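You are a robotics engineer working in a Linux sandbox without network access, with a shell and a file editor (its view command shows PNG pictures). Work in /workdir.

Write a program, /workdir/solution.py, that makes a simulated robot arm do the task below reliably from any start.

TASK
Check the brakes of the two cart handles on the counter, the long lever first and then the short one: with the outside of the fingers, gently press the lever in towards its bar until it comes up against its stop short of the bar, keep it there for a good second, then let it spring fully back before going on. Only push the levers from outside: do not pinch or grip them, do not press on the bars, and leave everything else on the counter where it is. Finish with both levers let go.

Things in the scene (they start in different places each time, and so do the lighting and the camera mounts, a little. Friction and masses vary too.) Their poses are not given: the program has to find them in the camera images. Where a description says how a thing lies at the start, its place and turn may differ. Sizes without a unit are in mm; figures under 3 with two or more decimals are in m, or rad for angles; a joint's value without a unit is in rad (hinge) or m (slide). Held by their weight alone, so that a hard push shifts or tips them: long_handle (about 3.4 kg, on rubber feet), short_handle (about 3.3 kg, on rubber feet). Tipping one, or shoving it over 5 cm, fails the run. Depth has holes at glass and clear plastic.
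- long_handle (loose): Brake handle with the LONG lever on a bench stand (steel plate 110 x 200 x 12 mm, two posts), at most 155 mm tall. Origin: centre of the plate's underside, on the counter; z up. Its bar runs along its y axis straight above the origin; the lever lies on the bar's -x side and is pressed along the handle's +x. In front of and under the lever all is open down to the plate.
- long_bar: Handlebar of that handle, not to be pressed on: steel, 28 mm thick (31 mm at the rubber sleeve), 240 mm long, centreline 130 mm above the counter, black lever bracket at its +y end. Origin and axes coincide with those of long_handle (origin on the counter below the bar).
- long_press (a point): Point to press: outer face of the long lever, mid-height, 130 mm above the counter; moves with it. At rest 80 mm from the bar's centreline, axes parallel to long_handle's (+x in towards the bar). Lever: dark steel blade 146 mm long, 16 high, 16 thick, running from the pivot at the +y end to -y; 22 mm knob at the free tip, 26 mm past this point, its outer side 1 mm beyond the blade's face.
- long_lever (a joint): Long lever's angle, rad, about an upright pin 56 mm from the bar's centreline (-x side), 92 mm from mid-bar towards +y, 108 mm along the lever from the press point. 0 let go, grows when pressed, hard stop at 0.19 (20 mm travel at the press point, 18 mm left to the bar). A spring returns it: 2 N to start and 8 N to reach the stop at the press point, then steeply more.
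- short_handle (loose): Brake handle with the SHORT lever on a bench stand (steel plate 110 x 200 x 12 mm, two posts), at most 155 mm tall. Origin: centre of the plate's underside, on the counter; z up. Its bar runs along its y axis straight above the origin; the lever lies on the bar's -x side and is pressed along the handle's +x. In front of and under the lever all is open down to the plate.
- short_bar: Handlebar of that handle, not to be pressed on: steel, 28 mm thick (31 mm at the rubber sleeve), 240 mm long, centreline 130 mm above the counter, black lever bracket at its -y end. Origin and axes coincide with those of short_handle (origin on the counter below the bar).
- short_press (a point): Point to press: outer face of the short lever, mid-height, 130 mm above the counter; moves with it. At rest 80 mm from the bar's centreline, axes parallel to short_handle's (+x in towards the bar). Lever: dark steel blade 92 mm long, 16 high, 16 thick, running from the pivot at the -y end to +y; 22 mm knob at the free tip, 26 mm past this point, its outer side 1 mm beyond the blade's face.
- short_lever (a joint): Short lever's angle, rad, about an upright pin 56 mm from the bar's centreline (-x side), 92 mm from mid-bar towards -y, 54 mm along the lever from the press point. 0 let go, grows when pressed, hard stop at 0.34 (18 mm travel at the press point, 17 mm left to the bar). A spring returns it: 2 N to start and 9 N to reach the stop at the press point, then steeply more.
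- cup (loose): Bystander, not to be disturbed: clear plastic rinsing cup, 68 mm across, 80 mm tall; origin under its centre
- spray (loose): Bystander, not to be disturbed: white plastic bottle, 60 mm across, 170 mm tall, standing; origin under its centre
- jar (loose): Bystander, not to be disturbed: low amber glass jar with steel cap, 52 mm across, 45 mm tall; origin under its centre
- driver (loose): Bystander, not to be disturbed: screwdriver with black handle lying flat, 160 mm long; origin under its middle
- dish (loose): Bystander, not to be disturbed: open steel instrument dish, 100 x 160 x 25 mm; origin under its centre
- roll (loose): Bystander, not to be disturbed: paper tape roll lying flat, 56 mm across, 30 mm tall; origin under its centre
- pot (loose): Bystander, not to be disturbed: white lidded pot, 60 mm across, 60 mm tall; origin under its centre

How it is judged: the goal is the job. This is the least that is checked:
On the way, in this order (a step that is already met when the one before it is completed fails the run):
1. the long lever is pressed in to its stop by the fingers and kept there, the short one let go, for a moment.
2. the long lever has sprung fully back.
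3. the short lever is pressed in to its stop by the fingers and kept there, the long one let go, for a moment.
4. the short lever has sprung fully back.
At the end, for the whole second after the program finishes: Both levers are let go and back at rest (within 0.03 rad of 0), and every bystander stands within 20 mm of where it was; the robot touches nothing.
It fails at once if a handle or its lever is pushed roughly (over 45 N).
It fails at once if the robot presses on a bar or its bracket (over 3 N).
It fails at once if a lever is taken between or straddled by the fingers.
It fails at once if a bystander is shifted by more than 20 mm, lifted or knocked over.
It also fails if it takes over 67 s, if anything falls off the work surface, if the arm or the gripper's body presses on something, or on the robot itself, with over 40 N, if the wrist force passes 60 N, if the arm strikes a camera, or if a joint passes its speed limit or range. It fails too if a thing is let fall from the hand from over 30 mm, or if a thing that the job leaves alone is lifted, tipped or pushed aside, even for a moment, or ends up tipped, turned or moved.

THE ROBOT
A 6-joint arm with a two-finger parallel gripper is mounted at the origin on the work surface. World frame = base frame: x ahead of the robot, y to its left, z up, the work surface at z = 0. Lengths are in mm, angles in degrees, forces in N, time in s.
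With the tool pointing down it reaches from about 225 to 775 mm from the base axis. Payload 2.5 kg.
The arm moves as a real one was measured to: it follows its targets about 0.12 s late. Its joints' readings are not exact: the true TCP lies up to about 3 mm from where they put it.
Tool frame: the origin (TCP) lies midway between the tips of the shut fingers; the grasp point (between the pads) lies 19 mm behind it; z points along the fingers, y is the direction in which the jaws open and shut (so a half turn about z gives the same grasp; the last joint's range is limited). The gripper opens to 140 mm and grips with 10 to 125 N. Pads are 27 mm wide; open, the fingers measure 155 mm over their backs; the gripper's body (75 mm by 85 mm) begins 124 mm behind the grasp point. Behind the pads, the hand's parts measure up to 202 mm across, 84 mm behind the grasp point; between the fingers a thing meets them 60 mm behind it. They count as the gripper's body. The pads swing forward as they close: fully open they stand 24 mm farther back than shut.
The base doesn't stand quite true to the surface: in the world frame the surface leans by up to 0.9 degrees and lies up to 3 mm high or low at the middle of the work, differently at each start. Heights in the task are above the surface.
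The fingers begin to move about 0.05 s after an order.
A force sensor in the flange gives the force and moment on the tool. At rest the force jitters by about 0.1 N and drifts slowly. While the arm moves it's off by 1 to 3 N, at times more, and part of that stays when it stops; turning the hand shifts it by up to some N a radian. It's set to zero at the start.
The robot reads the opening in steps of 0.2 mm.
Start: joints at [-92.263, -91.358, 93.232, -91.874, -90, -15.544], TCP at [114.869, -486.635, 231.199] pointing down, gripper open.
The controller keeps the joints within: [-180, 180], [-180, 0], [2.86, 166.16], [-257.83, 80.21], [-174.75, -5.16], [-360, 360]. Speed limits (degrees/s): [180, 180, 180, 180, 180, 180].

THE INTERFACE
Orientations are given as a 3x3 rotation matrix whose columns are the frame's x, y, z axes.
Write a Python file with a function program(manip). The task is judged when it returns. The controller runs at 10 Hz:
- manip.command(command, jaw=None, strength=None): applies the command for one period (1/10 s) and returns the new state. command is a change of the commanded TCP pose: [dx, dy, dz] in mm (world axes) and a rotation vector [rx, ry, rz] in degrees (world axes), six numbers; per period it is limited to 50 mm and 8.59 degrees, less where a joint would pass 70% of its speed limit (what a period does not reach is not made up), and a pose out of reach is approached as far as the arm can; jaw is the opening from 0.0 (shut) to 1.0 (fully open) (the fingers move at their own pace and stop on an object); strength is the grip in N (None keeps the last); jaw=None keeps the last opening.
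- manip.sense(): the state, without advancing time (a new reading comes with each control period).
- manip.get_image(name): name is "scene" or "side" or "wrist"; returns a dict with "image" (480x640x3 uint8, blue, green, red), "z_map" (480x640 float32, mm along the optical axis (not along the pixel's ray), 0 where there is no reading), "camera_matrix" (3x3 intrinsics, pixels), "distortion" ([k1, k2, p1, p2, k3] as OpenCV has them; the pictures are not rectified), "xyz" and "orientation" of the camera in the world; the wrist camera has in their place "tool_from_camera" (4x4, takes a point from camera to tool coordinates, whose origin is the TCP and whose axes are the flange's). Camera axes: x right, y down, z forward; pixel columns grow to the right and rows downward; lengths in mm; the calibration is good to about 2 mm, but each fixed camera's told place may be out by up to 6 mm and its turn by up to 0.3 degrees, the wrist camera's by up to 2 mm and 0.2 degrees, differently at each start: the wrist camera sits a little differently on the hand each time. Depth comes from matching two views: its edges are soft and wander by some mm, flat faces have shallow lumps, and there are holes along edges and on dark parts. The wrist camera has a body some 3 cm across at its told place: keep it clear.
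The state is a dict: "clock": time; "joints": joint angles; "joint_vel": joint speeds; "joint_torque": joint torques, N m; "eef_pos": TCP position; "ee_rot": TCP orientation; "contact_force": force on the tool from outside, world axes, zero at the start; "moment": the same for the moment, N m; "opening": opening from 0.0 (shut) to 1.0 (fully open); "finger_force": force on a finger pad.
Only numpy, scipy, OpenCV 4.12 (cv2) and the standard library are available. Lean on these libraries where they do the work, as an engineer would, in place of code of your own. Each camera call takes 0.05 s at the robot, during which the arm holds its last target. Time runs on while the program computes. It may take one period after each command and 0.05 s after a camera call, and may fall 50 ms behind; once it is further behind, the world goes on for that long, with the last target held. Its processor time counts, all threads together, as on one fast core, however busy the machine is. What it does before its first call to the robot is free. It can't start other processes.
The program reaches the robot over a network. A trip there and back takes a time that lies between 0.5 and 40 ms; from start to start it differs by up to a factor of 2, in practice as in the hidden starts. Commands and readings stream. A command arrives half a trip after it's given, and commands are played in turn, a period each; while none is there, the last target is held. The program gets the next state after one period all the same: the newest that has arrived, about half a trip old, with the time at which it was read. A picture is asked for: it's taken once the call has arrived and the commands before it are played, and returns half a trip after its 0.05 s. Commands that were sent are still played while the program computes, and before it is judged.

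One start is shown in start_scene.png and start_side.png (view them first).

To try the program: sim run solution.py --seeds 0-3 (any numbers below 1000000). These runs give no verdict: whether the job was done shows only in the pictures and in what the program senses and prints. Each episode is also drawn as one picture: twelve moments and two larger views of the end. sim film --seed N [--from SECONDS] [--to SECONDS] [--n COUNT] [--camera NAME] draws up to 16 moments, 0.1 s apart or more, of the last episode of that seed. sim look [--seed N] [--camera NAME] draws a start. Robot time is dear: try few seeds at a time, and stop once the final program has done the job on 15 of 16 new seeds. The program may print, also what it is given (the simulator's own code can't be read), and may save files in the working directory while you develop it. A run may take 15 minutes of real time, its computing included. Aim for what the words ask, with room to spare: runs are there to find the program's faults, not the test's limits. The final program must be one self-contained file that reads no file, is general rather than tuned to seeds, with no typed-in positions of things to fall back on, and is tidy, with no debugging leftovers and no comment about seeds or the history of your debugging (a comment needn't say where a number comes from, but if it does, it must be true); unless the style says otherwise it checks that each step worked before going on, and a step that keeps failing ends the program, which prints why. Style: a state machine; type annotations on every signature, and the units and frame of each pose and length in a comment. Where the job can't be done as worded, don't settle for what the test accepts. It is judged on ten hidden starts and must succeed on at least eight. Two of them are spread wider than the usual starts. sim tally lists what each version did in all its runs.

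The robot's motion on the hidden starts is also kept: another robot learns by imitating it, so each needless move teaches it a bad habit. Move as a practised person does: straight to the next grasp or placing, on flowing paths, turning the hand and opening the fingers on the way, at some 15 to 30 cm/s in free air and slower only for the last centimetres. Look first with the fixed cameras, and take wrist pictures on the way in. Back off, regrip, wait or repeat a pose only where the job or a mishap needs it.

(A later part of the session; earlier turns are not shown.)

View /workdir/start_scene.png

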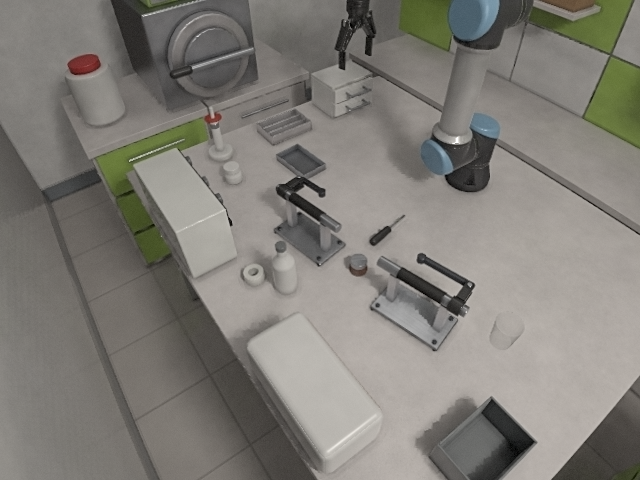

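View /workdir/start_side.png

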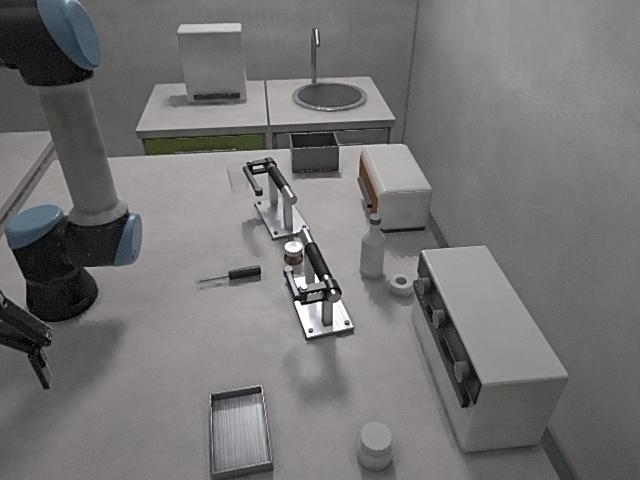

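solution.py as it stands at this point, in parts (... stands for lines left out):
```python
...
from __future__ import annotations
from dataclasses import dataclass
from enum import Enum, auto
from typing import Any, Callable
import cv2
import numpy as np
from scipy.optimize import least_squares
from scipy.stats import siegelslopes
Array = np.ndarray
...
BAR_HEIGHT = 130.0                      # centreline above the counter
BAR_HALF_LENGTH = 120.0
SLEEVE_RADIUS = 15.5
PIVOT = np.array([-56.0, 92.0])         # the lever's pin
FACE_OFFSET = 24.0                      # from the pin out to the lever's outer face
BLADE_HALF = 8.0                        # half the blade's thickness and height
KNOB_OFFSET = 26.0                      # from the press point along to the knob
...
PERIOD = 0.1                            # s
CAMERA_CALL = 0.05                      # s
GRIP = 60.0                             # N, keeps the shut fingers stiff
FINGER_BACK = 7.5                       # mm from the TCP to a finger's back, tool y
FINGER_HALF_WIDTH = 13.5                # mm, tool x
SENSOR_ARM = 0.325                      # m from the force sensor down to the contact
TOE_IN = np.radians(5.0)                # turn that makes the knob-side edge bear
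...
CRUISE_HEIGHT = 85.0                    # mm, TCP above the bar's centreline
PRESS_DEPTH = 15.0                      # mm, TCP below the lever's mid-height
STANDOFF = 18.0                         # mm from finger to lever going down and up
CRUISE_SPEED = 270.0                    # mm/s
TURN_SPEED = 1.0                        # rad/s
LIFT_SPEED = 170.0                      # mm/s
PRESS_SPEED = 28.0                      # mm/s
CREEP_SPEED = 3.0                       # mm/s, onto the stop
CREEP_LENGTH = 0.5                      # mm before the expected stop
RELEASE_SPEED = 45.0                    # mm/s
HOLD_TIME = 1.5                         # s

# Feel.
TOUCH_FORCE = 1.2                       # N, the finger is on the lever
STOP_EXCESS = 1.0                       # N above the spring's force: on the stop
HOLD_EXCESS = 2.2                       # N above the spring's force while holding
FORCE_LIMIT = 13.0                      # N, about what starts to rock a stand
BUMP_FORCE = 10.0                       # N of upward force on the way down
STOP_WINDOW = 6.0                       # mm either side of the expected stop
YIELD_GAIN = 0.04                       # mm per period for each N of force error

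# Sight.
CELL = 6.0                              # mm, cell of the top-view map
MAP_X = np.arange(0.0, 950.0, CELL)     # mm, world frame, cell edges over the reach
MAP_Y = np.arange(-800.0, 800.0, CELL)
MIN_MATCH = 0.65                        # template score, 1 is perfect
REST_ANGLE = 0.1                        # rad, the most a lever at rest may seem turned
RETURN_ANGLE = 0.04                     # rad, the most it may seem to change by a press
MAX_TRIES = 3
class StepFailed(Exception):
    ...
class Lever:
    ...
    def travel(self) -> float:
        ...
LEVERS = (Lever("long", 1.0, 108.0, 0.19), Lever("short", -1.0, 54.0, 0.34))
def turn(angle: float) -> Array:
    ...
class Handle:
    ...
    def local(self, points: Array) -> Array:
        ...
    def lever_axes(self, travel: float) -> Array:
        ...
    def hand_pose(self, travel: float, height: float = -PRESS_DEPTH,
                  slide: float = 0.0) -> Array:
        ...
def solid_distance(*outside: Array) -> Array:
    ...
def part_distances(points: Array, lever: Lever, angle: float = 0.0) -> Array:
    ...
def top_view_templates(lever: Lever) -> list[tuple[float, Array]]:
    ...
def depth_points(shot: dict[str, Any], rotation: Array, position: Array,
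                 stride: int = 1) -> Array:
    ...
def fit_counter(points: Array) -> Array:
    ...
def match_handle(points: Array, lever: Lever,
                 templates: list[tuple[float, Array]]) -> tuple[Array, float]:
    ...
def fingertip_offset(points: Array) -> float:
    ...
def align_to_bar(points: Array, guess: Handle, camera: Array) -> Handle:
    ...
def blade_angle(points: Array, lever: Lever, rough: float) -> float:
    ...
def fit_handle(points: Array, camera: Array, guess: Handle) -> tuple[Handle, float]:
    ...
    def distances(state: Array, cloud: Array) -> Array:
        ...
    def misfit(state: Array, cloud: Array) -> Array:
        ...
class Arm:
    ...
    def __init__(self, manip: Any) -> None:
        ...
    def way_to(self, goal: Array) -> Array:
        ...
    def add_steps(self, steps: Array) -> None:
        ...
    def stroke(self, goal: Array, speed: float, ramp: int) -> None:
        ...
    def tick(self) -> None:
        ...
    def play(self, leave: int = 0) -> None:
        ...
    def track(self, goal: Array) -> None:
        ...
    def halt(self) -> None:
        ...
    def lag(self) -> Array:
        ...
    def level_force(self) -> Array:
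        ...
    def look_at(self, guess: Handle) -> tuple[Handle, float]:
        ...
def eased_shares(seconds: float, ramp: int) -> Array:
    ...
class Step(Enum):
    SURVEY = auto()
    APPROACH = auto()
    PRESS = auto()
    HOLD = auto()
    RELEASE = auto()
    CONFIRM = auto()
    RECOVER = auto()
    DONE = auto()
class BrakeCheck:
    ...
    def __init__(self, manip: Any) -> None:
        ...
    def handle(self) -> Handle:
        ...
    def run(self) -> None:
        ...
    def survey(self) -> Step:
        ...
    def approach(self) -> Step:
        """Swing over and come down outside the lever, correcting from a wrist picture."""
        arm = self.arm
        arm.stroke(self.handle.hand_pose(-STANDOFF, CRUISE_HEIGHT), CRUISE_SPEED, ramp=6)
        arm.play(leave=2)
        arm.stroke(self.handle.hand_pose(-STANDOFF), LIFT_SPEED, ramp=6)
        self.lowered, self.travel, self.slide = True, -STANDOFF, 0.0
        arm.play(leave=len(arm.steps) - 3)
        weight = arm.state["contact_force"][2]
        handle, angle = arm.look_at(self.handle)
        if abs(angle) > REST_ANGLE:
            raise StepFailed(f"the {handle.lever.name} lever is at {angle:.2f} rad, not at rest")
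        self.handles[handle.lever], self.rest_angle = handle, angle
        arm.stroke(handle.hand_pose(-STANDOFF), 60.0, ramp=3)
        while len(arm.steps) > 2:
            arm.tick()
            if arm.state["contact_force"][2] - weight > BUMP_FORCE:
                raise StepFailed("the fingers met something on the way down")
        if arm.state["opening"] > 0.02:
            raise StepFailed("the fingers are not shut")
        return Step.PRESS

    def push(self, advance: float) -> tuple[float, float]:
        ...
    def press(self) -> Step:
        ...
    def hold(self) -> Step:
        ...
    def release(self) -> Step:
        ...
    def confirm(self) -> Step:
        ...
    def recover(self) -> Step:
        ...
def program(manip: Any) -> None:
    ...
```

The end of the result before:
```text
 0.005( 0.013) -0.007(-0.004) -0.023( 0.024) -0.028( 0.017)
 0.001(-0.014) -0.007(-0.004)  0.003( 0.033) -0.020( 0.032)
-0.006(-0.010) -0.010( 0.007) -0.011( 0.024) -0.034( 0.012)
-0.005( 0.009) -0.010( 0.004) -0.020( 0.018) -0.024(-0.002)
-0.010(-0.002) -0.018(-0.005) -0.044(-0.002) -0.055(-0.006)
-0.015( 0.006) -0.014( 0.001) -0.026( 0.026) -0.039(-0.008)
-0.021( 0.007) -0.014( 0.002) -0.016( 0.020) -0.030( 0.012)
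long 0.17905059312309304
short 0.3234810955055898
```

```bash
cd /workdir; python3 - <<'E'
s=open('solution.py').read()
s=s.replace("if abs(angle) > REST_ANGLE:","if angle > REST_ANGLE:")
s=s.replace("FORCE_LIMIT = 13.0                      # N, about what starts to rock a stand","FORCE_LIMIT = 13.0                      # N, near what a stand's weight can resist")
open('solution.py','w').write(s)
E
sed -n '175,600p' solution.py; sim run solution.py --seeds 100-107
```

```text


def depth_points(shot: dict[str, Any], rotation: Array, position: Array,
                 stride: int = 1) -> Array:
    """A picture's points (Nx3, mm) in the frame that the camera's pose (mm) is given in."""
    depth = shot["z_map"][::stride, ::stride]
    rows, cols = np.nonzero(depth)
    pixels = np.column_stack([cols, rows]).astype(np.float32) * stride
    if not len(pixels):
        raise StepFailed("a camera gave no depth")
    rays = cv2.undistortPoints(pixels[:, None], shot["camera_matrix"], shot["distortion"])
    rays = np.column_stack([rays[:, 0], np.ones(len(rays))])
    return (rays * depth[rows, cols, None]) @ rotation.T + position


def fit_counter(points: Array) -> Array:
    """The counter's plane [a, b, c], z = a x + b y + c, from world points (mm)."""
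    reach = np.hypot(points[:, 0], points[:, 1])
    near = points[(points[:, 0] > 0.0) & (reach < 800.0) & (np.abs(points[:, 2]) < 30.0)]
    if len(near) < 1000:
        raise StepFailed("the counter is not in view")
    near = near[::15]
    design = np.column_stack([near[:, :2], np.ones(len(near))])
    plane = np.array([0.0, 0.0, np.median(near[:, 2])])
    for band in (15.0, 8.0, 4.0):
        keep = np.abs(design @ plane - near[:, 2]) < band
        plane = np.linalg.lstsq(design[keep], near[keep, 2], rcond=None)[0]
    return plane


def match_handle(points: Array, lever: Lever,
                 templates: list[tuple[float, Array]]) -> tuple[Array, float]:
    """World xy (mm) and yaw (rad) of a handle among world points at bar height."""
    counts = np.histogram2d(points[:, 0], points[:, 1], [MAP_X, MAP_Y])[0]
    occupied = cv2.morphologyEx((counts > 0).astype(np.float32), cv2.MORPH_CLOSE,
                                cv2.getStructuringElement(cv2.MORPH_CROSS, (3, 3)))
    matches = []
    for yaw, kernel in templates:
        scores = cv2.filter2D(occupied, -1, kernel, borderType=cv2.BORDER_CONSTANT)
        _, score, _, cell = cv2.minMaxLoc(scores)
        matches.append((score, yaw, cell))
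    score, yaw, (col, row) = max(matches)
    if score < MIN_MATCH:
        raise StepFailed(f"no {lever.name} handle in view (best match {score:.2f})")
    return np.array([MAP_X[row], MAP_Y[col]]) + CELL / 2.0, yaw


def fingertip_offset(points: Array) -> float:
    """The wrist camera's error along tool y (mm): where it puts the shut fingertips.

    points: mm, tool frame.
    """
    x, y, z = points.T
    tips = y[(np.abs(x - FINGER_HALF_WIDTH) < 8.0) & (np.abs(y) < 15.0) & (np.abs(z + 15.0) < 15.0)]
    return float(np.mean(tips)) if len(tips) >= 30 else 0.0


def align_to_bar(points: Array, guess: Handle, camera: Array) -> Handle:
    """Set a handle on the ridge of its bar, from world points and their camera (mm).

    The hand hides the far part of the bar, so only the end by the camera is used.
    """
    local = guess.local(points)
    bar = local[(np.abs(local[:, 0]) < 32.0) & (np.abs(local[:, 1]) < BAR_HALF_LENGTH + 20.0)]
    shaft = bar[bar[:, 1] * guess.lever.side < PIVOT[1] - 35.0]     # clear of the bracket
    if len(shaft) < 100:
        raise StepFailed(f"the wrist camera does not see the {guess.lever.name} handle")
    top = np.percentile(shaft[:, 2], 85)
    ridge = shaft[shaft[:, 2] > top - 5.0]
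    slope, x = np.polyfit(ridge[:, 1], ridge[:, 0], 1)
    end = np.sign(guess.local(camera[None])[0, 1] + 1e-9)
    bar = bar[(bar[:, 2] > top - 10.0) & (np.abs(bar[:, 0] - x - slope * bar[:, 1]) < 12.0)]
    y = end * (np.percentile(end * bar[:, 1], 99) + 1.5 - BAR_HALF_LENGTH)
    shift = [*turn(guess.yaw) @ [x + slope * y, y], top - SLEEVE_RADIUS]
    return Handle(guess.lever, guess.origin + shift, guess.yaw - np.arctan(slope))


def blade_angle(points: Array, lever: Lever, rough: float) -> float:
    """The lever's angle (rad) from the middle of its blade's top; points: mm, handle frame."""
    u, v = ((points[:, :2] * [1.0, lever.side] - PIVOT) @ turn(rough)).T
    off_centre = u + FACE_OFFSET - BLADE_HALF
    top = ((np.abs(off_centre) < 2.0 * BLADE_HALF) & (np.abs(points[:, 2] - BLADE_HALF) < 5.0)
           & (-v > 25.0) & (-v < lever.arm + FINGER_HALF_WIDTH))
    if top.sum() < 20:
        raise StepFailed(f"the wrist camera does not see the {lever.name} lever")
    return rough - off_centre[top].mean() / v[top].mean()


def fit_handle(points: Array, camera: Array, guess: Handle) -> tuple[Handle, float]:
    """Fit a handle and its lever angle (rad) to world points seen from camera (mm, world)."""
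    lever = guess.lever

    def distances(state: Array, cloud: Array) -> Array:
        local = Handle(lever, state[:3], state[3]).local(cloud)
        return part_distances(local, lever, state[4])

    def misfit(state: Array, cloud: Array) -> Array:
        return distances(state, cloud).min(axis=0)

    x, y, z = guess.local(points).T
    points = points[(np.abs(x + 35.0) < 70.0) & (np.abs(y) < 145.0) & (np.abs(z - 8.0) < 27.0)]
    start = align_to_bar(points, guess, camera)
    points = points[points[:, 2] > start.origin[2] - 2.0]
    points = points[::len(points) // 1500 + 1]
    angles = np.linspace(0.0, lever.stop, 7)
    states = [np.array([*start.origin, start.yaw, angle]) for angle in angles]
    state = min(states, key=lambda s: np.minimum(np.abs(misfit(s, points)), 5.0).sum())
    for gate in (10.0, 4.0):
        near = points[np.abs(misfit(state, points)) < gate]
        state = least_squares(misfit, state, args=(near,), loss="soft_l1", ftol=1e-3,
                              x_scale=[1.0, 1.0, 1.0, 0.01, 0.01], max_nfev=15).x
    on_bar, _, on_lever = (np.abs(distances(state, points)) < 2.0).mean(axis=1)
    if on_lever < 0.05 or on_bar < 0.25:
        raise StepFailed(f"the wrist picture does not fit the {lever.name} handle")
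    handle = Handle(lever, state[:3], state[3])
    return handle, blade_angle(handle.local(points), lever, state[4])


# --------------------------------------------------------------------------- motion

class Arm:
    """Plays strokes of the hand; strokes that overlap add up to one flowing path."""

    def __init__(self, manip: Any) -> None:
        self.manip = manip
        self.state = manip.sense()
        heading = -self.state["ee_rot"][:2, 1]
        # The hand pose last commanded and its change in each coming period (mm, rad, world).
        self.pose = np.array([*self.state["eef_pos"], np.arctan2(heading[1], heading[0])])
        self.steps = np.zeros((0, 4))

    def way_to(self, goal: Array) -> Array:
        """Change (mm, rad, world) from the end of the planned path to a hand pose."""
        way = goal - self.pose - self.steps.sum(axis=0)
        way[3] = (way[3] + np.pi / 2.0) % np.pi - np.pi / 2.0   # either finger will do
        return way

    def add_steps(self, steps: Array) -> None:
        """Lay per-period changes of the hand pose (mm, rad, world) over the plan."""
        missing = max(len(steps) - len(self.steps), 0)
        self.steps = np.vstack([self.steps, np.zeros((missing, 4))])
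        self.steps[:len(steps)] += steps

    def stroke(self, goal: Array, speed: float, ramp: int) -> None:
        """Start towards a hand pose at up to speed mm/s, easing over ramp periods."""
        way = self.way_to(goal)
        seconds = max(np.linalg.norm(way[:3]) / speed, abs(way[3]) / TURN_SPEED)
        self.add_steps(np.outer(eased_shares(seconds, ramp), way))

    def tick(self) -> None:
        """Play one period of the plan, with the fingers shut or shutting."""
        step = self.steps[:1].sum(axis=0)
        self.steps = self.steps[1:]
        self.pose = self.pose + step
        self.state = self.manip.command([*step[:3], 0.0, 0.0, np.degrees(step[3])],
                                        jaw=0.0, strength=GRIP)

    def play(self, leave: int = 0) -> None:
        """Play the plan until only leave periods of it remain."""
        while len(self.steps) > leave:
            self.tick()

    def track(self, goal: Array) -> None:
        """Shift the plan so that it ends at a hand pose, and play one period."""
        self.add_steps(self.way_to(goal)[None])
        self.tick()

    def halt(self) -> None:
        """Drop what is left of the plan."""
        self.steps = self.steps[:0]

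    def lag(self) -> Array:
        """World xy (mm) by which the TCP trails the end of the planned path."""
        return self.pose[:2] + self.steps[:, :2].sum(axis=0) - self.state["eef_pos"][:2]

    def level_force(self) -> Array:
        """World xy force (N) at the fingers, from the moment, which is the quieter signal."""
        moment = self.state["moment"]
        return np.array([-moment[1], moment[0]]) / SENSOR_ARM

    def look_at(self, guess: Handle) -> tuple[Handle, float]:
        """A handle and its lever angle (rad) from a wrist picture, taken in passing."""
        before = self.state
        shot = self.manip.get_image("wrist")
        after = self.manip.sense()
        self.tick()                     # the hand moves on while the picture is worked out
        late = min(CAMERA_CALL / max(after["clock"] - before["clock"], 1e-6), 1.0)
        tcp, rotation = (late * before[key] + (1.0 - late) * after[key]
                         for key in ("eef_pos", "ee_rot"))      # at the start of the call
        mount = shot["tool_from_camera"]
        seen = depth_points(shot, mount[:3, :3], mount[:3, 3], stride=2)    # mm, tool frame
        seen[:, 1] -= fingertip_offset(seen)
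        return fit_handle(seen @ rotation.T + tcp, rotation @ mount[:3, 3] + tcp, guess)


def eased_shares(seconds: float, ramp: int) -> Array:
    """Share of a move made in each period: seconds at full speed, smoothed at both ends."""
    shares = np.convolve(np.ones(max(int(np.ceil(seconds / PERIOD)), 1)),
                         np.hanning(ramp + 2)[1:-1])
    return shares / shares.sum()


# -------------------------------------------------------------------- state machine

class Step(Enum):
    SURVEY = auto()
    APPROACH = auto()
    PRESS = auto()
    HOLD = auto()
    RELEASE = auto()
    CONFIRM = auto()
    RECOVER = auto()
    DONE = auto()


class BrakeCheck:
    """Each step's method checks its own result and returns the next step."""

    def __init__(self, manip: Any) -> None:
        self.templates = {lever: top_view_templates(lever) for lever in LEVERS}
        self.manip = manip
        self.arm = Arm(manip)
        self.waiting = list(LEVERS)     # levers still to check, the current one first
        self.handles: dict[Lever, Handle] = {}
        self.rest_angle = 0.0           # rad, the lever as seen before the press
        self.lowered = False            # the hand is down beside the current lever
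        self.travel = -STANDOFF         # mm commanded, as in Handle.hand_pose
        self.slide = 0.0                # mm commanded, as in Handle.hand_pose
        self.free_force = np.zeros(2)   # N, world xy, read just before touching
        self.spring = np.zeros(2)       # felt spring line: N/mm of travel, N at none

    @property
    def handle(self) -> Handle:
        return self.handles[self.waiting[0]]

    def run(self) -> None:
        actions: dict[Step, Callable[[], Step]] = {
            Step.SURVEY: self.survey, Step.APPROACH: self.approach,
            Step.PRESS: self.press, Step.HOLD: self.hold, Step.RELEASE: self.release,
            Step.CONFIRM: self.confirm, Step.RECOVER: self.recover}
        failures = dict.fromkeys(LEVERS, 0)
        step = Step.SURVEY
        while step is not Step.DONE:
            try:
                step = actions[step]()
            except StepFailed as failure:
                print(f"{step.name} failed: {failure}")
                failures[self.waiting[0]] += 1
                if failures[self.waiting[0]] >= MAX_TRIES:
                    self.recover()
                    print(f"Giving up on the {self.waiting[0].name} lever: {failure}")
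                    return
                step = Step.CONFIRM if step is Step.CONFIRM else Step.RECOVER
        self.arm.play()
        print("Both brakes checked.")

    def survey(self) -> Step:
        """Find the handles in a slice at bar height of the fixed cameras' depth."""
        slices, planes = [], []
        for name in ("scene", "side"):
            shot = self.manip.get_image(name)
            points = depth_points(shot, shot["orientation"], shot["xyz"])
            plane = fit_counter(points)
            height = points[:, 2] - points[:, :2] @ plane[:2] - plane[2] - BAR_HEIGHT
            slices.append(points[(height > -12.0) & (height < 25.0)])
            planes.append(plane)
        for lever in self.waiting:
            xy, yaw = match_handle(np.vstack(slices), lever, self.templates[lever])
            z = np.mean(planes, axis=0) @ [*xy, 1.0] + BAR_HEIGHT
            self.handles[lever] = Handle(lever, np.array([*xy, z]), yaw)
        return Step.APPROACH

    def approach(self) -> Step:
        """Swing over and come down outside the lever, correcting from a wrist picture."""
        arm = self.arm
        arm.stroke(self.handle.hand_pose(-STANDOFF, CRUISE_HEIGHT), CRUISE_SPEED, ramp=6)
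        arm.play(leave=2)
        arm.stroke(self.handle.hand_pose(-STANDOFF), LIFT_SPEED, ramp=6)
        self.lowered, self.travel, self.slide = True, -STANDOFF, 0.0
        arm.play(leave=len(arm.steps) - 3)
        weight = arm.state["contact_force"][2]
        handle, angle = arm.look_at(self.handle)
        if angle > REST_ANGLE:
            raise StepFailed(f"the {handle.lever.name} lever is at {angle:.2f} rad, not at rest")
        self.handles[handle.lever], self.rest_angle = handle, angle
        arm.stroke(handle.hand_pose(-STANDOFF), 60.0, ramp=3)
        while len(arm.steps) > 2:
            arm.tick()
            if arm.state["contact_force"][2] - weight > BUMP_FORCE:
                raise StepFailed("the fingers met something on the way down")
        if arm.state["opening"] > 0.02:
            raise StepFailed("the fingers are not shut")
        return Step.PRESS

    def push(self, advance: float) -> tuple[float, float]:
        """Go advance mm along the lever's arc; return the travel (mm) and push (N) felt.

        The face lies outside the pin, so drag along the lever turns it too and is counted in.
        """
        lever = self.handle.lever
        self.travel += advance
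        self.arm.track(self.handle.hand_pose(self.travel, slide=self.slide))
        axes = self.handle.lever_axes(self.travel)
        inwards, along = (self.arm.level_force() - self.free_force) @ axes
        if -inwards > TOUCH_FORCE:      # give way to drag along the lever
            self.slide += float(np.clip(YIELD_GAIN * along, -0.3, 0.3))
        drag_share = lever.side * FACE_OFFSET / (lever.arm + FINGER_HALF_WIDTH)
        return self.travel - self.arm.lag() @ axes[:, 0], drag_share * along - inwards

    def press(self) -> Step:
        """Follow the lever in until the force climbs clear of the spring's line."""
        lever = self.handle.lever
        self.free_force = self.arm.level_force()
        free, felt = [], []
        speed = 0.0                     # mm/s
        while self.travel < lever.travel + STOP_WINDOW:
            ahead = lever.travel - CREEP_LENGTH - self.travel
            speed = min(np.clip(4.0 * ahead, CREEP_SPEED, PRESS_SPEED), speed + 10.0)
            travel, force = self.push(speed * PERIOD)
            if force > FORCE_LIMIT:
                raise StepFailed(f"{force:.1f} N at {travel:.1f} mm on the {lever.name} lever")
            if travel < -STOP_WINDOW:
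                free.append(self.arm.level_force())
                self.free_force = np.median(free[-4:], axis=0)
            elif force > TOUCH_FORCE:
                if len(felt) >= 4 and travel > lever.travel - STOP_WINDOW:
                    travels, forces = np.transpose(felt)
                    self.spring = np.array(siegelslopes(forces, travels))
                    if force - np.polyval(self.spring, travel) > STOP_EXCESS:
                        return Step.HOLD
                if not felt or travel - felt[-1][0] > 1.0:
                    felt.append((travel, force))
        raise StepFailed(f"felt no stop on the {lever.name} lever")

    def hold(self) -> Step:
        """Keep the lever on its stop with a little more than the spring's force."""
        advance, held = 0.0, 0
        periods = round(HOLD_TIME / PERIOD)
        for _ in range(2 * periods):
            travel, force = self.push(advance)
            excess = force - np.polyval(self.spring, travel)
            held = held + 1 if excess > STOP_EXCESS else 0
            if held >= periods:
                print(f"{self.handle.lever.name} lever held on its stop: "
                      f"{travel:.1f} mm in, {force:.1f} N")
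                return Step.RELEASE
            if self.travel > self.handle.lever.travel + STOP_WINDOW:
                break
            advance = float(np.clip(YIELD_GAIN * (HOLD_EXCESS - excess), -0.2, 0.2))
        raise StepFailed(f"the {self.handle.lever.name} lever did not stay on its stop")

    def release(self) -> Step:
        """Let the lever follow the finger back out, then start to rise."""
        way = -STANDOFF - self.travel
        if way < 0.0:
            shares = eased_shares(-way / RELEASE_SPEED, ramp=3)
            for share in shares[:-2]:
                self.push(way * share)
        self.travel, self.lowered = -STANDOFF, False
        self.arm.stroke(self.handle.hand_pose(-STANDOFF, CRUISE_HEIGHT), LIFT_SPEED, ramp=4)
        self.arm.play(leave=5)
        return Step.CONFIRM

    def confirm(self) -> Step:
        """See on the way up that the lever is back at rest."""
        lever = self.handle.lever
        angle = self.arm.look_at(self.handle)[1] - self.rest_angle
        if angle > RETURN_ANGLE:
            for _ in range(round(1.0 / PERIOD)):
                self.arm.tick()
            raise StepFailed(f"the {lever.name} lever has not sprung back ({angle:.2f} rad)")
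        print(f"{lever.name} lever sprung back: {angle:.3f} rad from before the press")
        self.waiting.pop(0)
        return Step.APPROACH if self.waiting else Step.DONE

    def recover(self) -> Step:
        """Get clear of the lever; look for the handles afresh only if they are unknown."""
        if self.lowered:
            self.arm.halt()
            self.release()
        self.arm.play()
        known = all(lever in self.handles for lever in self.waiting)
        return Step.APPROACH if known else Step.SURVEY


def program(manip: Any) -> None:
    BrakeCheck(manip).run()
seed 100: ran (21.73 s, 0.32 s of it while the program computed)
  peaks (forces smoothed over 0.04 s; joint_speed as a share of its limit): {'wrist_N': 11.04, 'joint_speed': 0.36}
  printed:
    long lever held on its stop: 21.5 mm in, 9.7 N
    long lever sprung back: -0.007 rad from before the press
    short lever held on its stop: 19.8 mm in, 9.7 N
    short lever sprung back: -0.000 rad from before the press
    Both brakes checked.
seed 101: ran (19.67 s, 0.44 s of it while the program computed)
  peaks (forces smoothed over 0.04 s; joint_speed as a share of its limit): {'wrist_N': 14.01, 'joint_speed': 0.26}
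  printed:
    long lever held on its stop: 22.1 mm in, 9.6 N
    long lever sprung back: -0.002 rad from before the press
    short lever held on its stop: 19.5 mm in, 9.7 N
    short lever sprung back: -0.019 rad from before the press
    Both brakes checked.
seed 102: ran (21.81 s, 0.58 s of it while the program computed)
  peaks (forces smoothed over 0.04 s; joint_speed as a share of its limit): {'wrist_N': 12.92, 'joint_speed': 0.32}
  printed:
    long lever held on its stop: 20.8 mm in, 9.6 N
    long lever sprung back: -0.003 rad from before the press
    short lever held on its stop: 19.5 mm in, 9.7 N
    short lever sprung back: -0.009 rad from before the press
    Both brakes checked.
seed 103: ran (20.06 s, 0.24 s of it while the program computed)
  peaks (forces smoothed over 0.04 s; joint_speed as a share of its limit): {'wrist_N': 12.34, 'joint_speed': 0.26}
  printed:
    long lever held on its stop: 22.7 mm in, 9.6 N
    long lever sprung back: 0.001 rad from before the press
    short lever held on its stop: 19.7 mm in, 9.6 N
    short lever sprung back: -0.003 rad from before the press
    Both brakes checked.
seed 104: ran (21.96 s, 0.3 s of it while the program computed)
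  peaks (forces smoothed over 0.04 s; joint_speed as a share of its limit): {'wrist_N': 10.77, 'joint_speed': 0.31}
  printed:
    long lever held on its stop: 22.6 mm in, 9.7 N
    long lever sprung back: -0.008 rad from before the press
    short lever held on its stop: 20.6 mm in, 9.8 N
    short lever sprung back: -0.010 rad from before the press
    Both brakes checked.
seed 105: ran (20.81 s, 0.34 s of it while the program computed)
  peaks (forces smoothed over 0.04 s; joint_speed as a share of its limit): {'wrist_N': 12.35, 'joint_speed': 0.3}
  printed:
    long lever held on its stop: 22.3 mm in, 9.3 N
    long lever sprung back: -0.000 rad from before the press
    short lever held on its stop: 20.1 mm in, 9.9 N
    short lever sprung back: -0.012 rad from before the press
    Both brakes checked.
seed 106: ran (20.25 s, 0.39 s of it while the program computed)
  peaks (forces smoothed over 0.04 s; joint_speed as a share of its limit): {'wrist_N': 12.38, 'joint_speed': 0.26}
  printed:
    long lever held on its stop: 22.6 mm in, 9.5 N
    long lever sprung back: -0.005 rad from before the press
    short lever held on its stop: 19.7 mm in, 9.8 N
    short lever sprung back: -0.021 rad from before the press
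    Both brakes checked.
seed 107: ran (21.44 s, 0.47 s of it while the program computed)
  peaks (forces smoothed over 0.04 s; joint_speed as a share of its limit): {'wrist_N': 11.44, 'joint_speed': 0.28}
  printed:
    long lever held on its stop: 21.6 mm in, 9.5 N
    long lever sprung back: -0.013 rad from before the press
    short lever held on its stop: 19.9 mm in, 9.7 N
    short lever sprung back: -0.008 rad from before the press
    Both brakes checked.
seed 100 drawn, picture: /workdir/pics/film_23_100.png
seed 101 drawn, picture: /workdir/pics/film_23_101.png
seed 102 drawn, picture: /workdir/pics/film_23_102.png
seed 103 drawn, picture: /workdir/pics/film_23_103.png
seed 104 drawn, picture: /workdir/pics/film_23_104.png
seed 105 drawn, picture: /workdir/pics/film_23_105.png
seed 106 drawn, picture: /workdir/pics/film_23_106.png
seed 107 drawn, picture: /workdir/pics/film_23_107.png
8 run
```

```bash
cd /workdir; cat solution.py > fault.py; cat >> fault.py <<'E'

_fit=fit_handle; _n=[0]
def fit_handle(p,c,g):
    h,a=_fit(p,c,g);_n[0]+=1
    if _n[0]==1: h=Handle(h.lever,h.origin-[*(turn(h.yaw)@[10,0]),0],h.yaw)
    if _n[0]==4: raise StepFailed('injected')
    return h,a
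E
sim run fault.py --seeds 20
cat > t10.py <<'E'
from solution import *
import pickle,glob,solution
solution.MIN_MATCH=0
T={l:top_view_templates(l) for l in LEVERS};sc=[]
def mx(m,*a):
    if a: return max(m,*a)
    b=max(m);sc.append(round(b[0],2));return b
solution.max=mx
for f in sorted(glob.glob('data/run_*')):
  L=pickle.load(open(f,'rb'));S=[]
  for n,c,_ in L['img'][:2]:
    p=depth_points(c,c['orientation'],c['xyz']);pl=fit_counter(p);h=p[:,2]-p[:,:2]@pl[:2]-pl[2]-130;S.append(p[(h>-12)&(h<25)])
  o=[]
  for P in(S[0],S[1],np.vstack(S)):
    for l,k in zip(LEVERS,(0,2)):
      xy,y=match_handle(P,l,T[l]);o.append('%.2f/%3.0fmm'%(sc[-1],np.linalg.norm(xy-L['fit'][k][4][:2])))
  print(*o)
E
python3 t10.py; sim film --seed 101 --camera wrist --from 3 --to 19.6 --n 16
```

View /workdir/pics/film_23_101.png

```text
seed 20: ran (27.81 s, 0.23 s of it while the program computed)
  peaks (forces smoothed over 0.04 s; joint_speed as a share of its limit): {'wrist_N': 12.22, 'joint_speed': 0.28}
  printed:
    PRESS failed: felt no stop on the long lever
    long lever held on its stop: 22.2 mm in, 9.6 N
    long lever sprung back: -0.001 rad from before the press
    APPROACH failed: injected
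    short lever held on its stop: 20.0 mm in, 9.6 N
    short lever sprung back: -0.017 rad from before the press
    Both brakes checked.
seed 20 drawn, picture: /workdir/pics/film_24_20.png
1 run
0.89/  2mm 0.72/  9mm 0.82/ 12mm 0.94/ 10mm 0.93/  4mm 0.95/  6mm
0.85/  7mm 0.84/ 15mm 0.85/ 11mm 0.82/  9mm 0.89/  6mm 0.85/  5mm
0.88/ 15mm 0.79/ 13mm 0.79/ 11mm 0.89/  7mm 0.90/  4mm 0.92/  7mm
0.72/  9mm 0.96/  9mm 0.90/  5mm 0.79/  0mm 0.88/  5mm 0.95/  9mm
0.90/  8mm 0.96/  5mm 0.88/  1mm 0.71/  6mm 0.95/  1mm 0.97/  5mm
0.82/  5mm 0.90/  4mm 0.81/ 13mm 0.82/ 15mm 0.87/  7mm 0.94/  4mm
0.89/  5mm 0.84/  4mm 0.80/ 11mm 0.96/  4mm 0.89/  5mm 0.91/  4mm
picture: /workdir/pics/part_1_101.png
```

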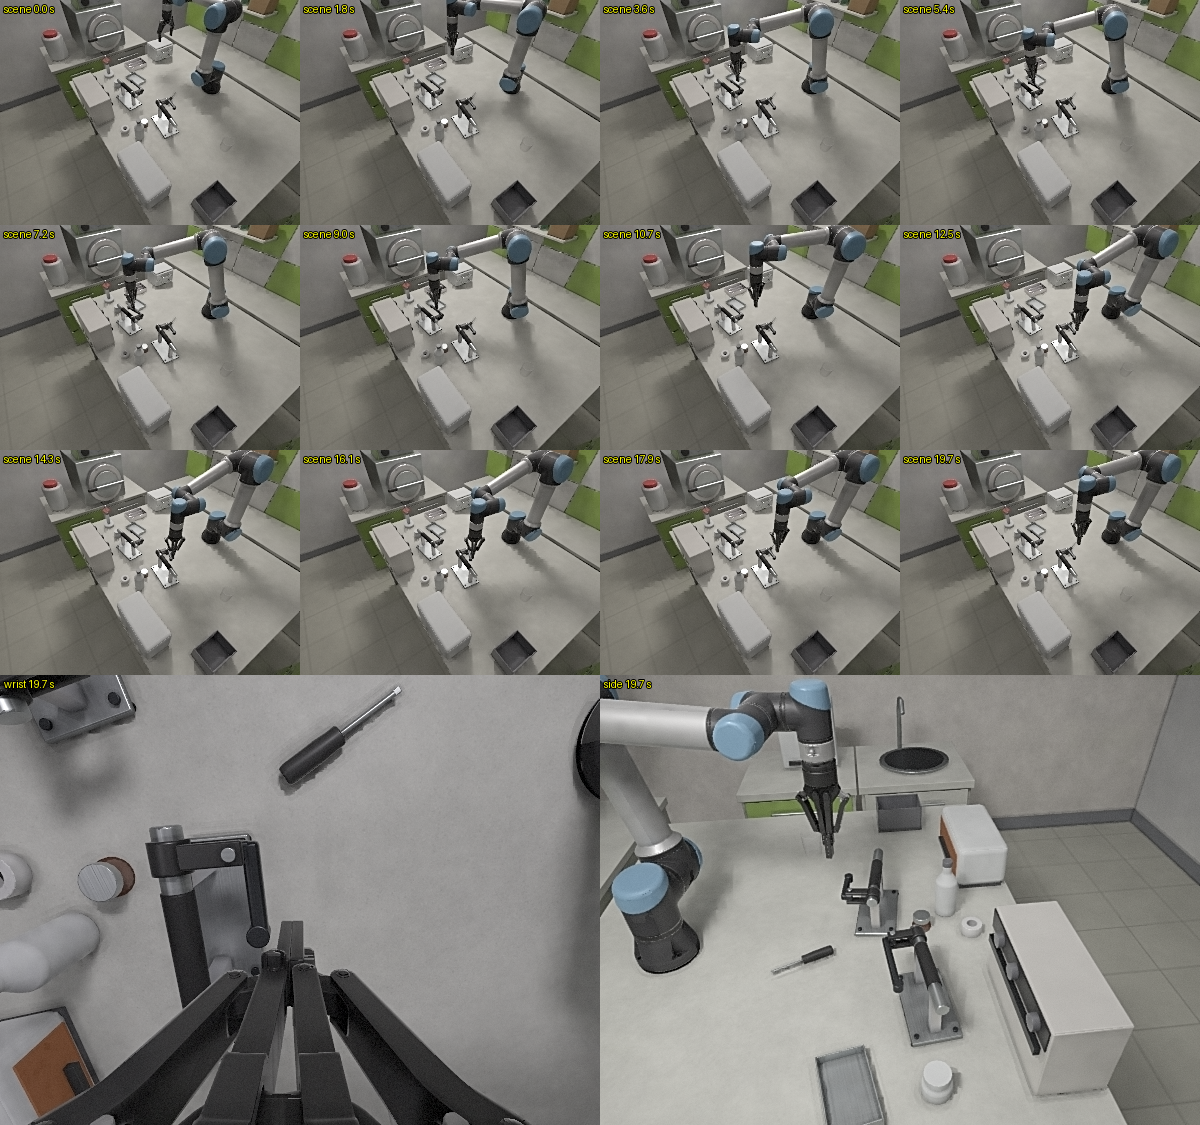

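```bash
cd /workdir; sim run solution.py --seeds 108-115; sim tally; python3 - <<'E'
import cv2,glob,numpy as np
fs=[glob.glob(f'pics/film_*_{s}.png')[0] for s in range(100,116)]
T=[]
for f in fs:
    i=cv2.imread(f);T.append(np.hstack([i[:225,:300],i[450:675,900:]])[40:,:])
cv2.imwrite('pics/a.png',np.vstack([np.hstack(T[i:i+2]) for i in range(0,16,2)]))
E
```

View /workdir/pics/part_1_101.png

View /workdir/pics/a.png

```text
seed 108: ran (20.97 s, 0.32 s of it while the program computed)
  peaks (forces smoothed over 0.04 s; joint_speed as a share of its limit): {'wrist_N': 12.15, 'joint_speed': 0.28}
  printed:
    long lever held on its stop: 21.2 mm in, 9.4 N
    long lever sprung back: -0.001 rad from before the press
    short lever held on its stop: 20.1 mm in, 9.5 N
    short lever sprung back: -0.019 rad from before the press
    Both brakes checked.
seed 109: ran (19.64 s, 0.38 s of it while the program computed)
  peaks (forces smoothed over 0.04 s; joint_speed as a share of its limit): {'wrist_N': 12.11, 'joint_speed': 0.26}
  printed:
    long lever held on its stop: 22.0 mm in, 9.5 N
    long lever sprung back: 0.003 rad from before the press
    short lever held on its stop: 19.0 mm in, 9.8 N
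    short lever sprung back: -0.008 rad from before the press
    Both brakes checked.
seed 110: ran (19.8 s, 0.33 s of it while the program computed)
  peaks (forces smoothed over 0.04 s; joint_speed as a share of its limit): {'wrist_N': 12.86, 'joint_speed': 0.27}
  printed:
    long lever held on its stop: 22.5 mm in, 9.6 N
    long lever sprung back: -0.006 rad from before the press
    short lever held on its stop: 20.3 mm in, 9.3 N
    short lever sprung back: -0.025 rad from before the press
    Both brakes checked.
seed 111: ran (21.21 s, 0.38 s of it while the program computed)
  peaks (forces smoothed over 0.04 s; joint_speed as a share of its limit): {'wrist_N': 11.05, 'joint_speed': 0.31}
  printed:
    long lever held on its stop: 21.9 mm in, 9.5 N
    long lever sprung back: 0.001 rad from before the press
    short lever held on its stop: 19.8 mm in, 9.7 N
    short lever sprung back: -0.013 rad from before the press
    Both brakes checked.
seed 112: ran (20.66 s, 0.29 s of it while the program computed)
  peaks (forces smoothed over 0.04 s; joint_speed as a share of its limit): {'wrist_N': 13.9, 'joint_speed': 0.31}
  printed:
    long lever held on its stop: 21.4 mm in, 9.5 N
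    long lever sprung back: -0.013 rad from before the press
    short lever held on its stop: 19.7 mm in, 9.7 N
    short lever sprung back: -0.026 rad from before the press
    Both brakes checked.
seed 113: ran (20.56 s, 0.34 s of it while the program computed)
  peaks (forces smoothed over 0.04 s; joint_speed as a share of its limit): {'wrist_N': 12.24, 'joint_speed': 0.33}
  printed:
    long lever held on its stop: 22.9 mm in, 9.3 N
    long lever sprung back: -0.001 rad from before the press
    short lever held on its stop: 19.7 mm in, 9.9 N
    short lever sprung back: -0.025 rad from before the press
    Both brakes checked.
seed 114: ran (19.8 s, 0.33 s of it while the program computed)
  peaks (forces smoothed over 0.04 s; joint_speed as a share of its limit): {'wrist_N': 12.65, 'joint_speed': 0.26}
  printed:
    long lever held on its stop: 22.5 mm in, 9.6 N
    long lever sprung back: -0.012 rad from before the press
    short lever held on its stop: 19.3 mm in, 9.6 N
    short lever sprung back: -0.027 rad from before the press
    Both brakes checked.
seed 115: ran (19.14 s, 0.18 s of it while the program computed)
  peaks (forces smoothed over 0.04 s; joint_speed as a share of its limit): {'wrist_N': 11.48, 'joint_speed': 0.31}
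  printed:
    long lever held on its stop: 21.9 mm in, 9.4 N
    long lever sprung back: -0.014 rad from before the press
    short lever held on its stop: 18.8 mm in, 9.8 N
    short lever sprung back: -0.026 rad from before the press
    Both brakes checked.
seed 108 drawn, picture: /workdir/pics/film_32_108.png
seed 109 drawn, picture: /workdir/pics/film_32_109.png
seed 110 drawn, picture: /workdir/pics/film_32_110.png
seed 111 drawn, picture: /workdir/pics/film_32_111.png
seed 112 drawn, picture: /workdir/pics/film_32_112.png
seed 113 drawn, picture: /workdir/pics/film_32_113.png
seed 114 drawn, picture: /workdir/pics/film_32_114.png
seed 115 drawn, picture: /workdir/pics/film_32_115.png
8 run
version 1, dump.py: 6 runs, on seeds 0-5; peak wrist force 0 N, highest fall 0 mm, largest shift of a thing to be left alone 0 mm
version 2, exp1.py: 1 runs, on seeds 0; peak wrist force 22 N, highest fall 0 mm, largest shift of a thing to be left alone 0 mm
version 3, dev.py: 1 runs, on seeds 1; peak wrist force 10 N, highest fall 0 mm, largest shift of a thing to be left alone 0 mm
version 4, dev.py: 3 runs, on seeds 1-3; peak wrist force 12 N, highest fall 0 mm, largest shift of a thing to be left alone 0 mm
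version 5, dev.py: 4 runs, on seeds 10-13; peak wrist force 13 N, highest fall 0 mm, largest shift of a thing to be left alone 0 mm
version 6, solution.py as it stands: 16 runs, on seeds 100-115; peak wrist force 14 N, highest fall 0 mm, largest shift of a thing to be left alone 0 mm
version 7, fault.py: 1 runs, on seeds 20; peak wrist force 12 N, highest fall 0 mm, largest shift of a thing to be left alone 0 mm
```

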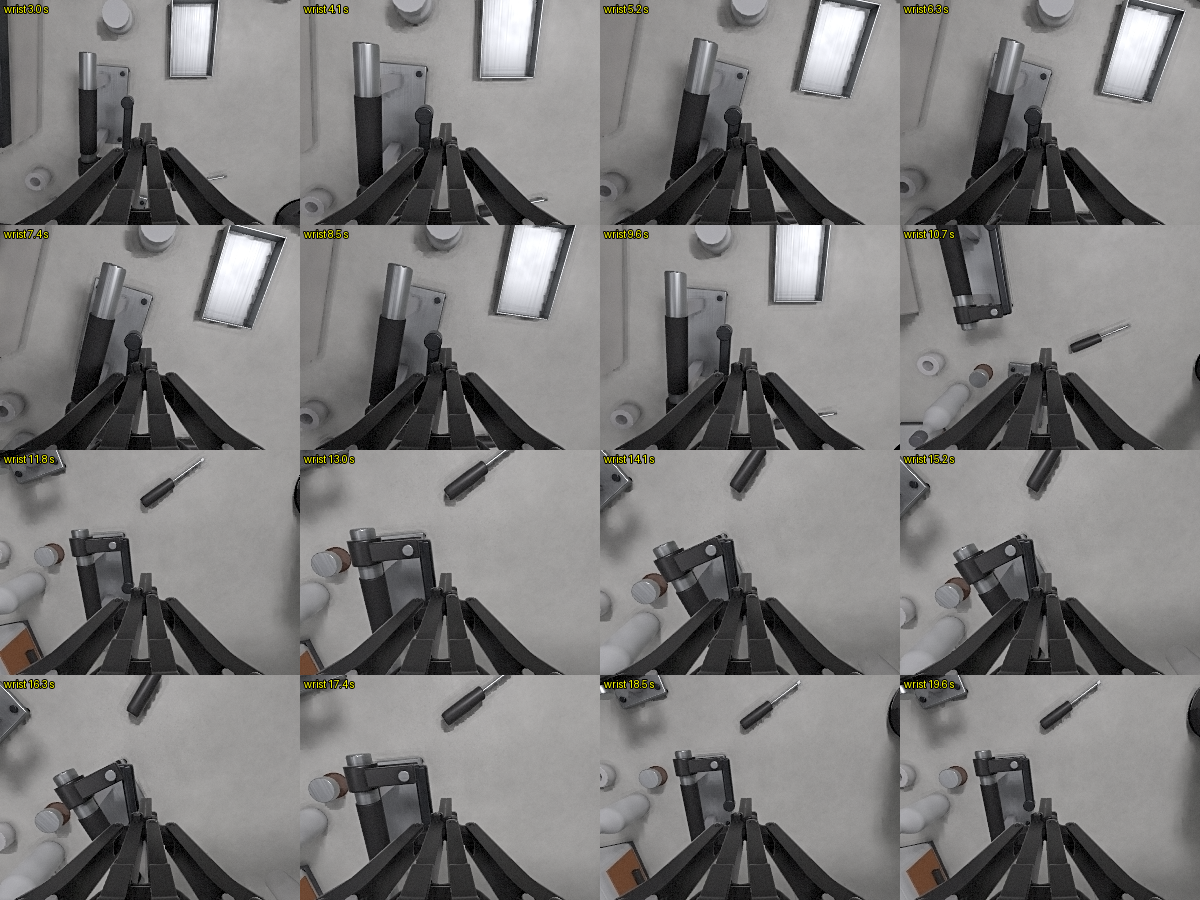

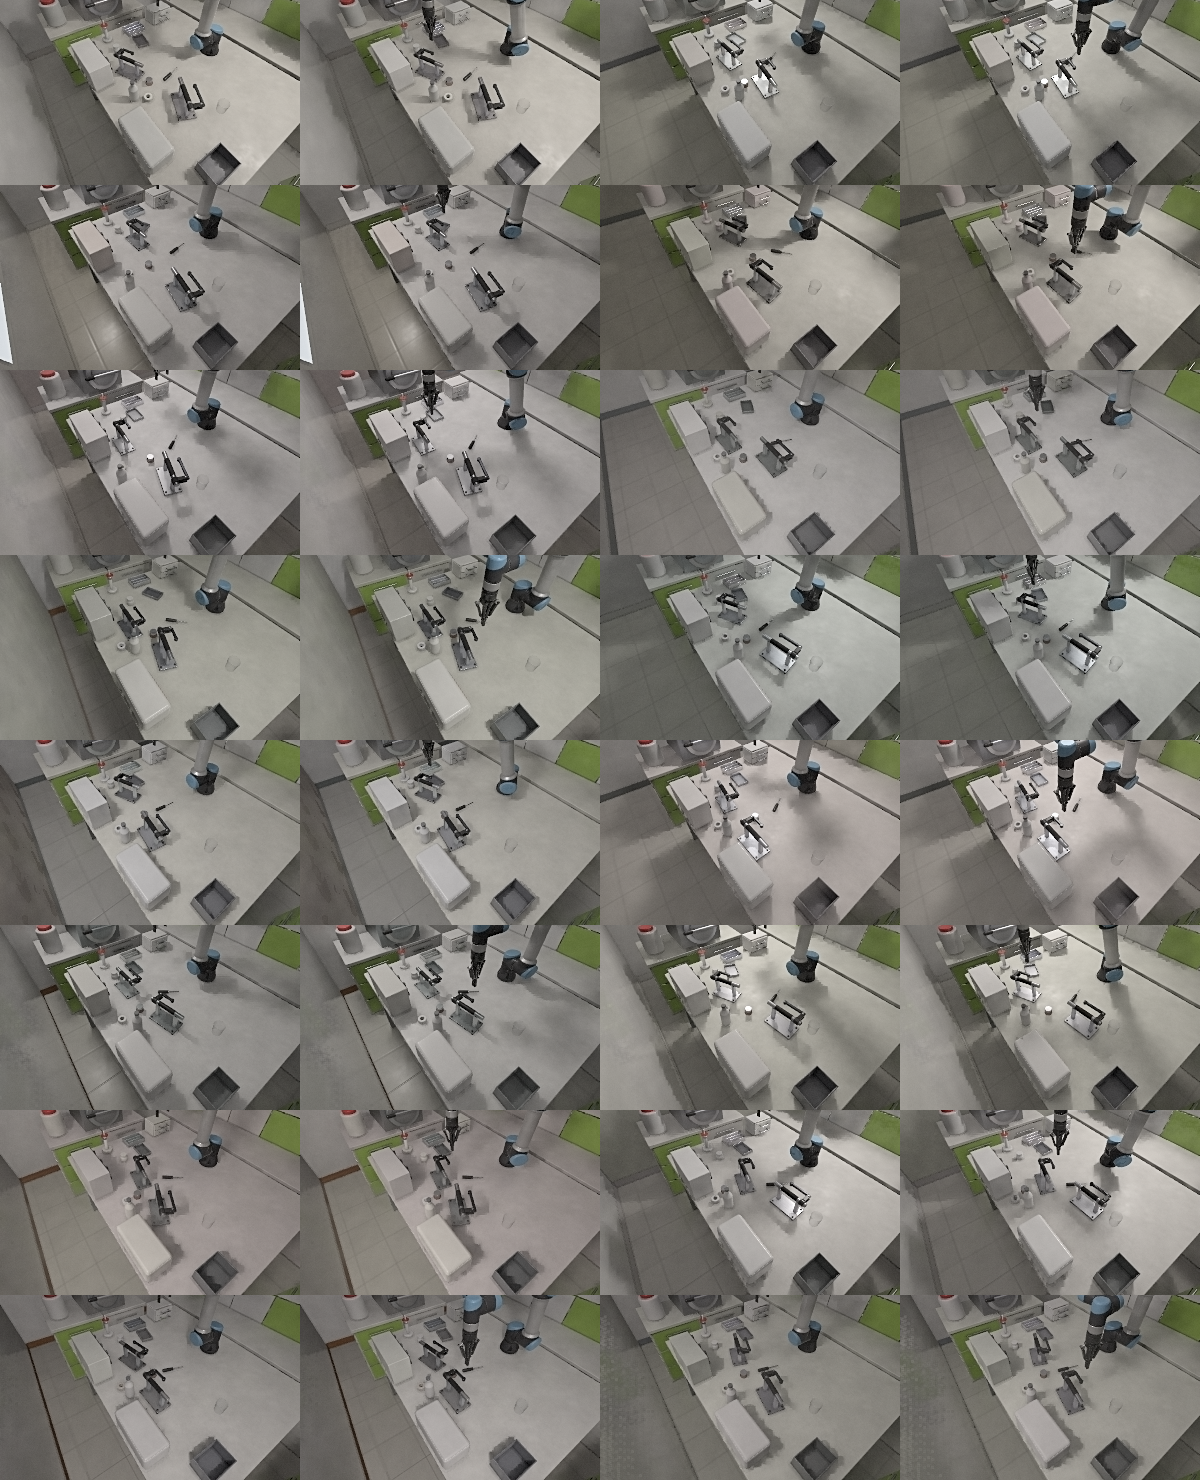

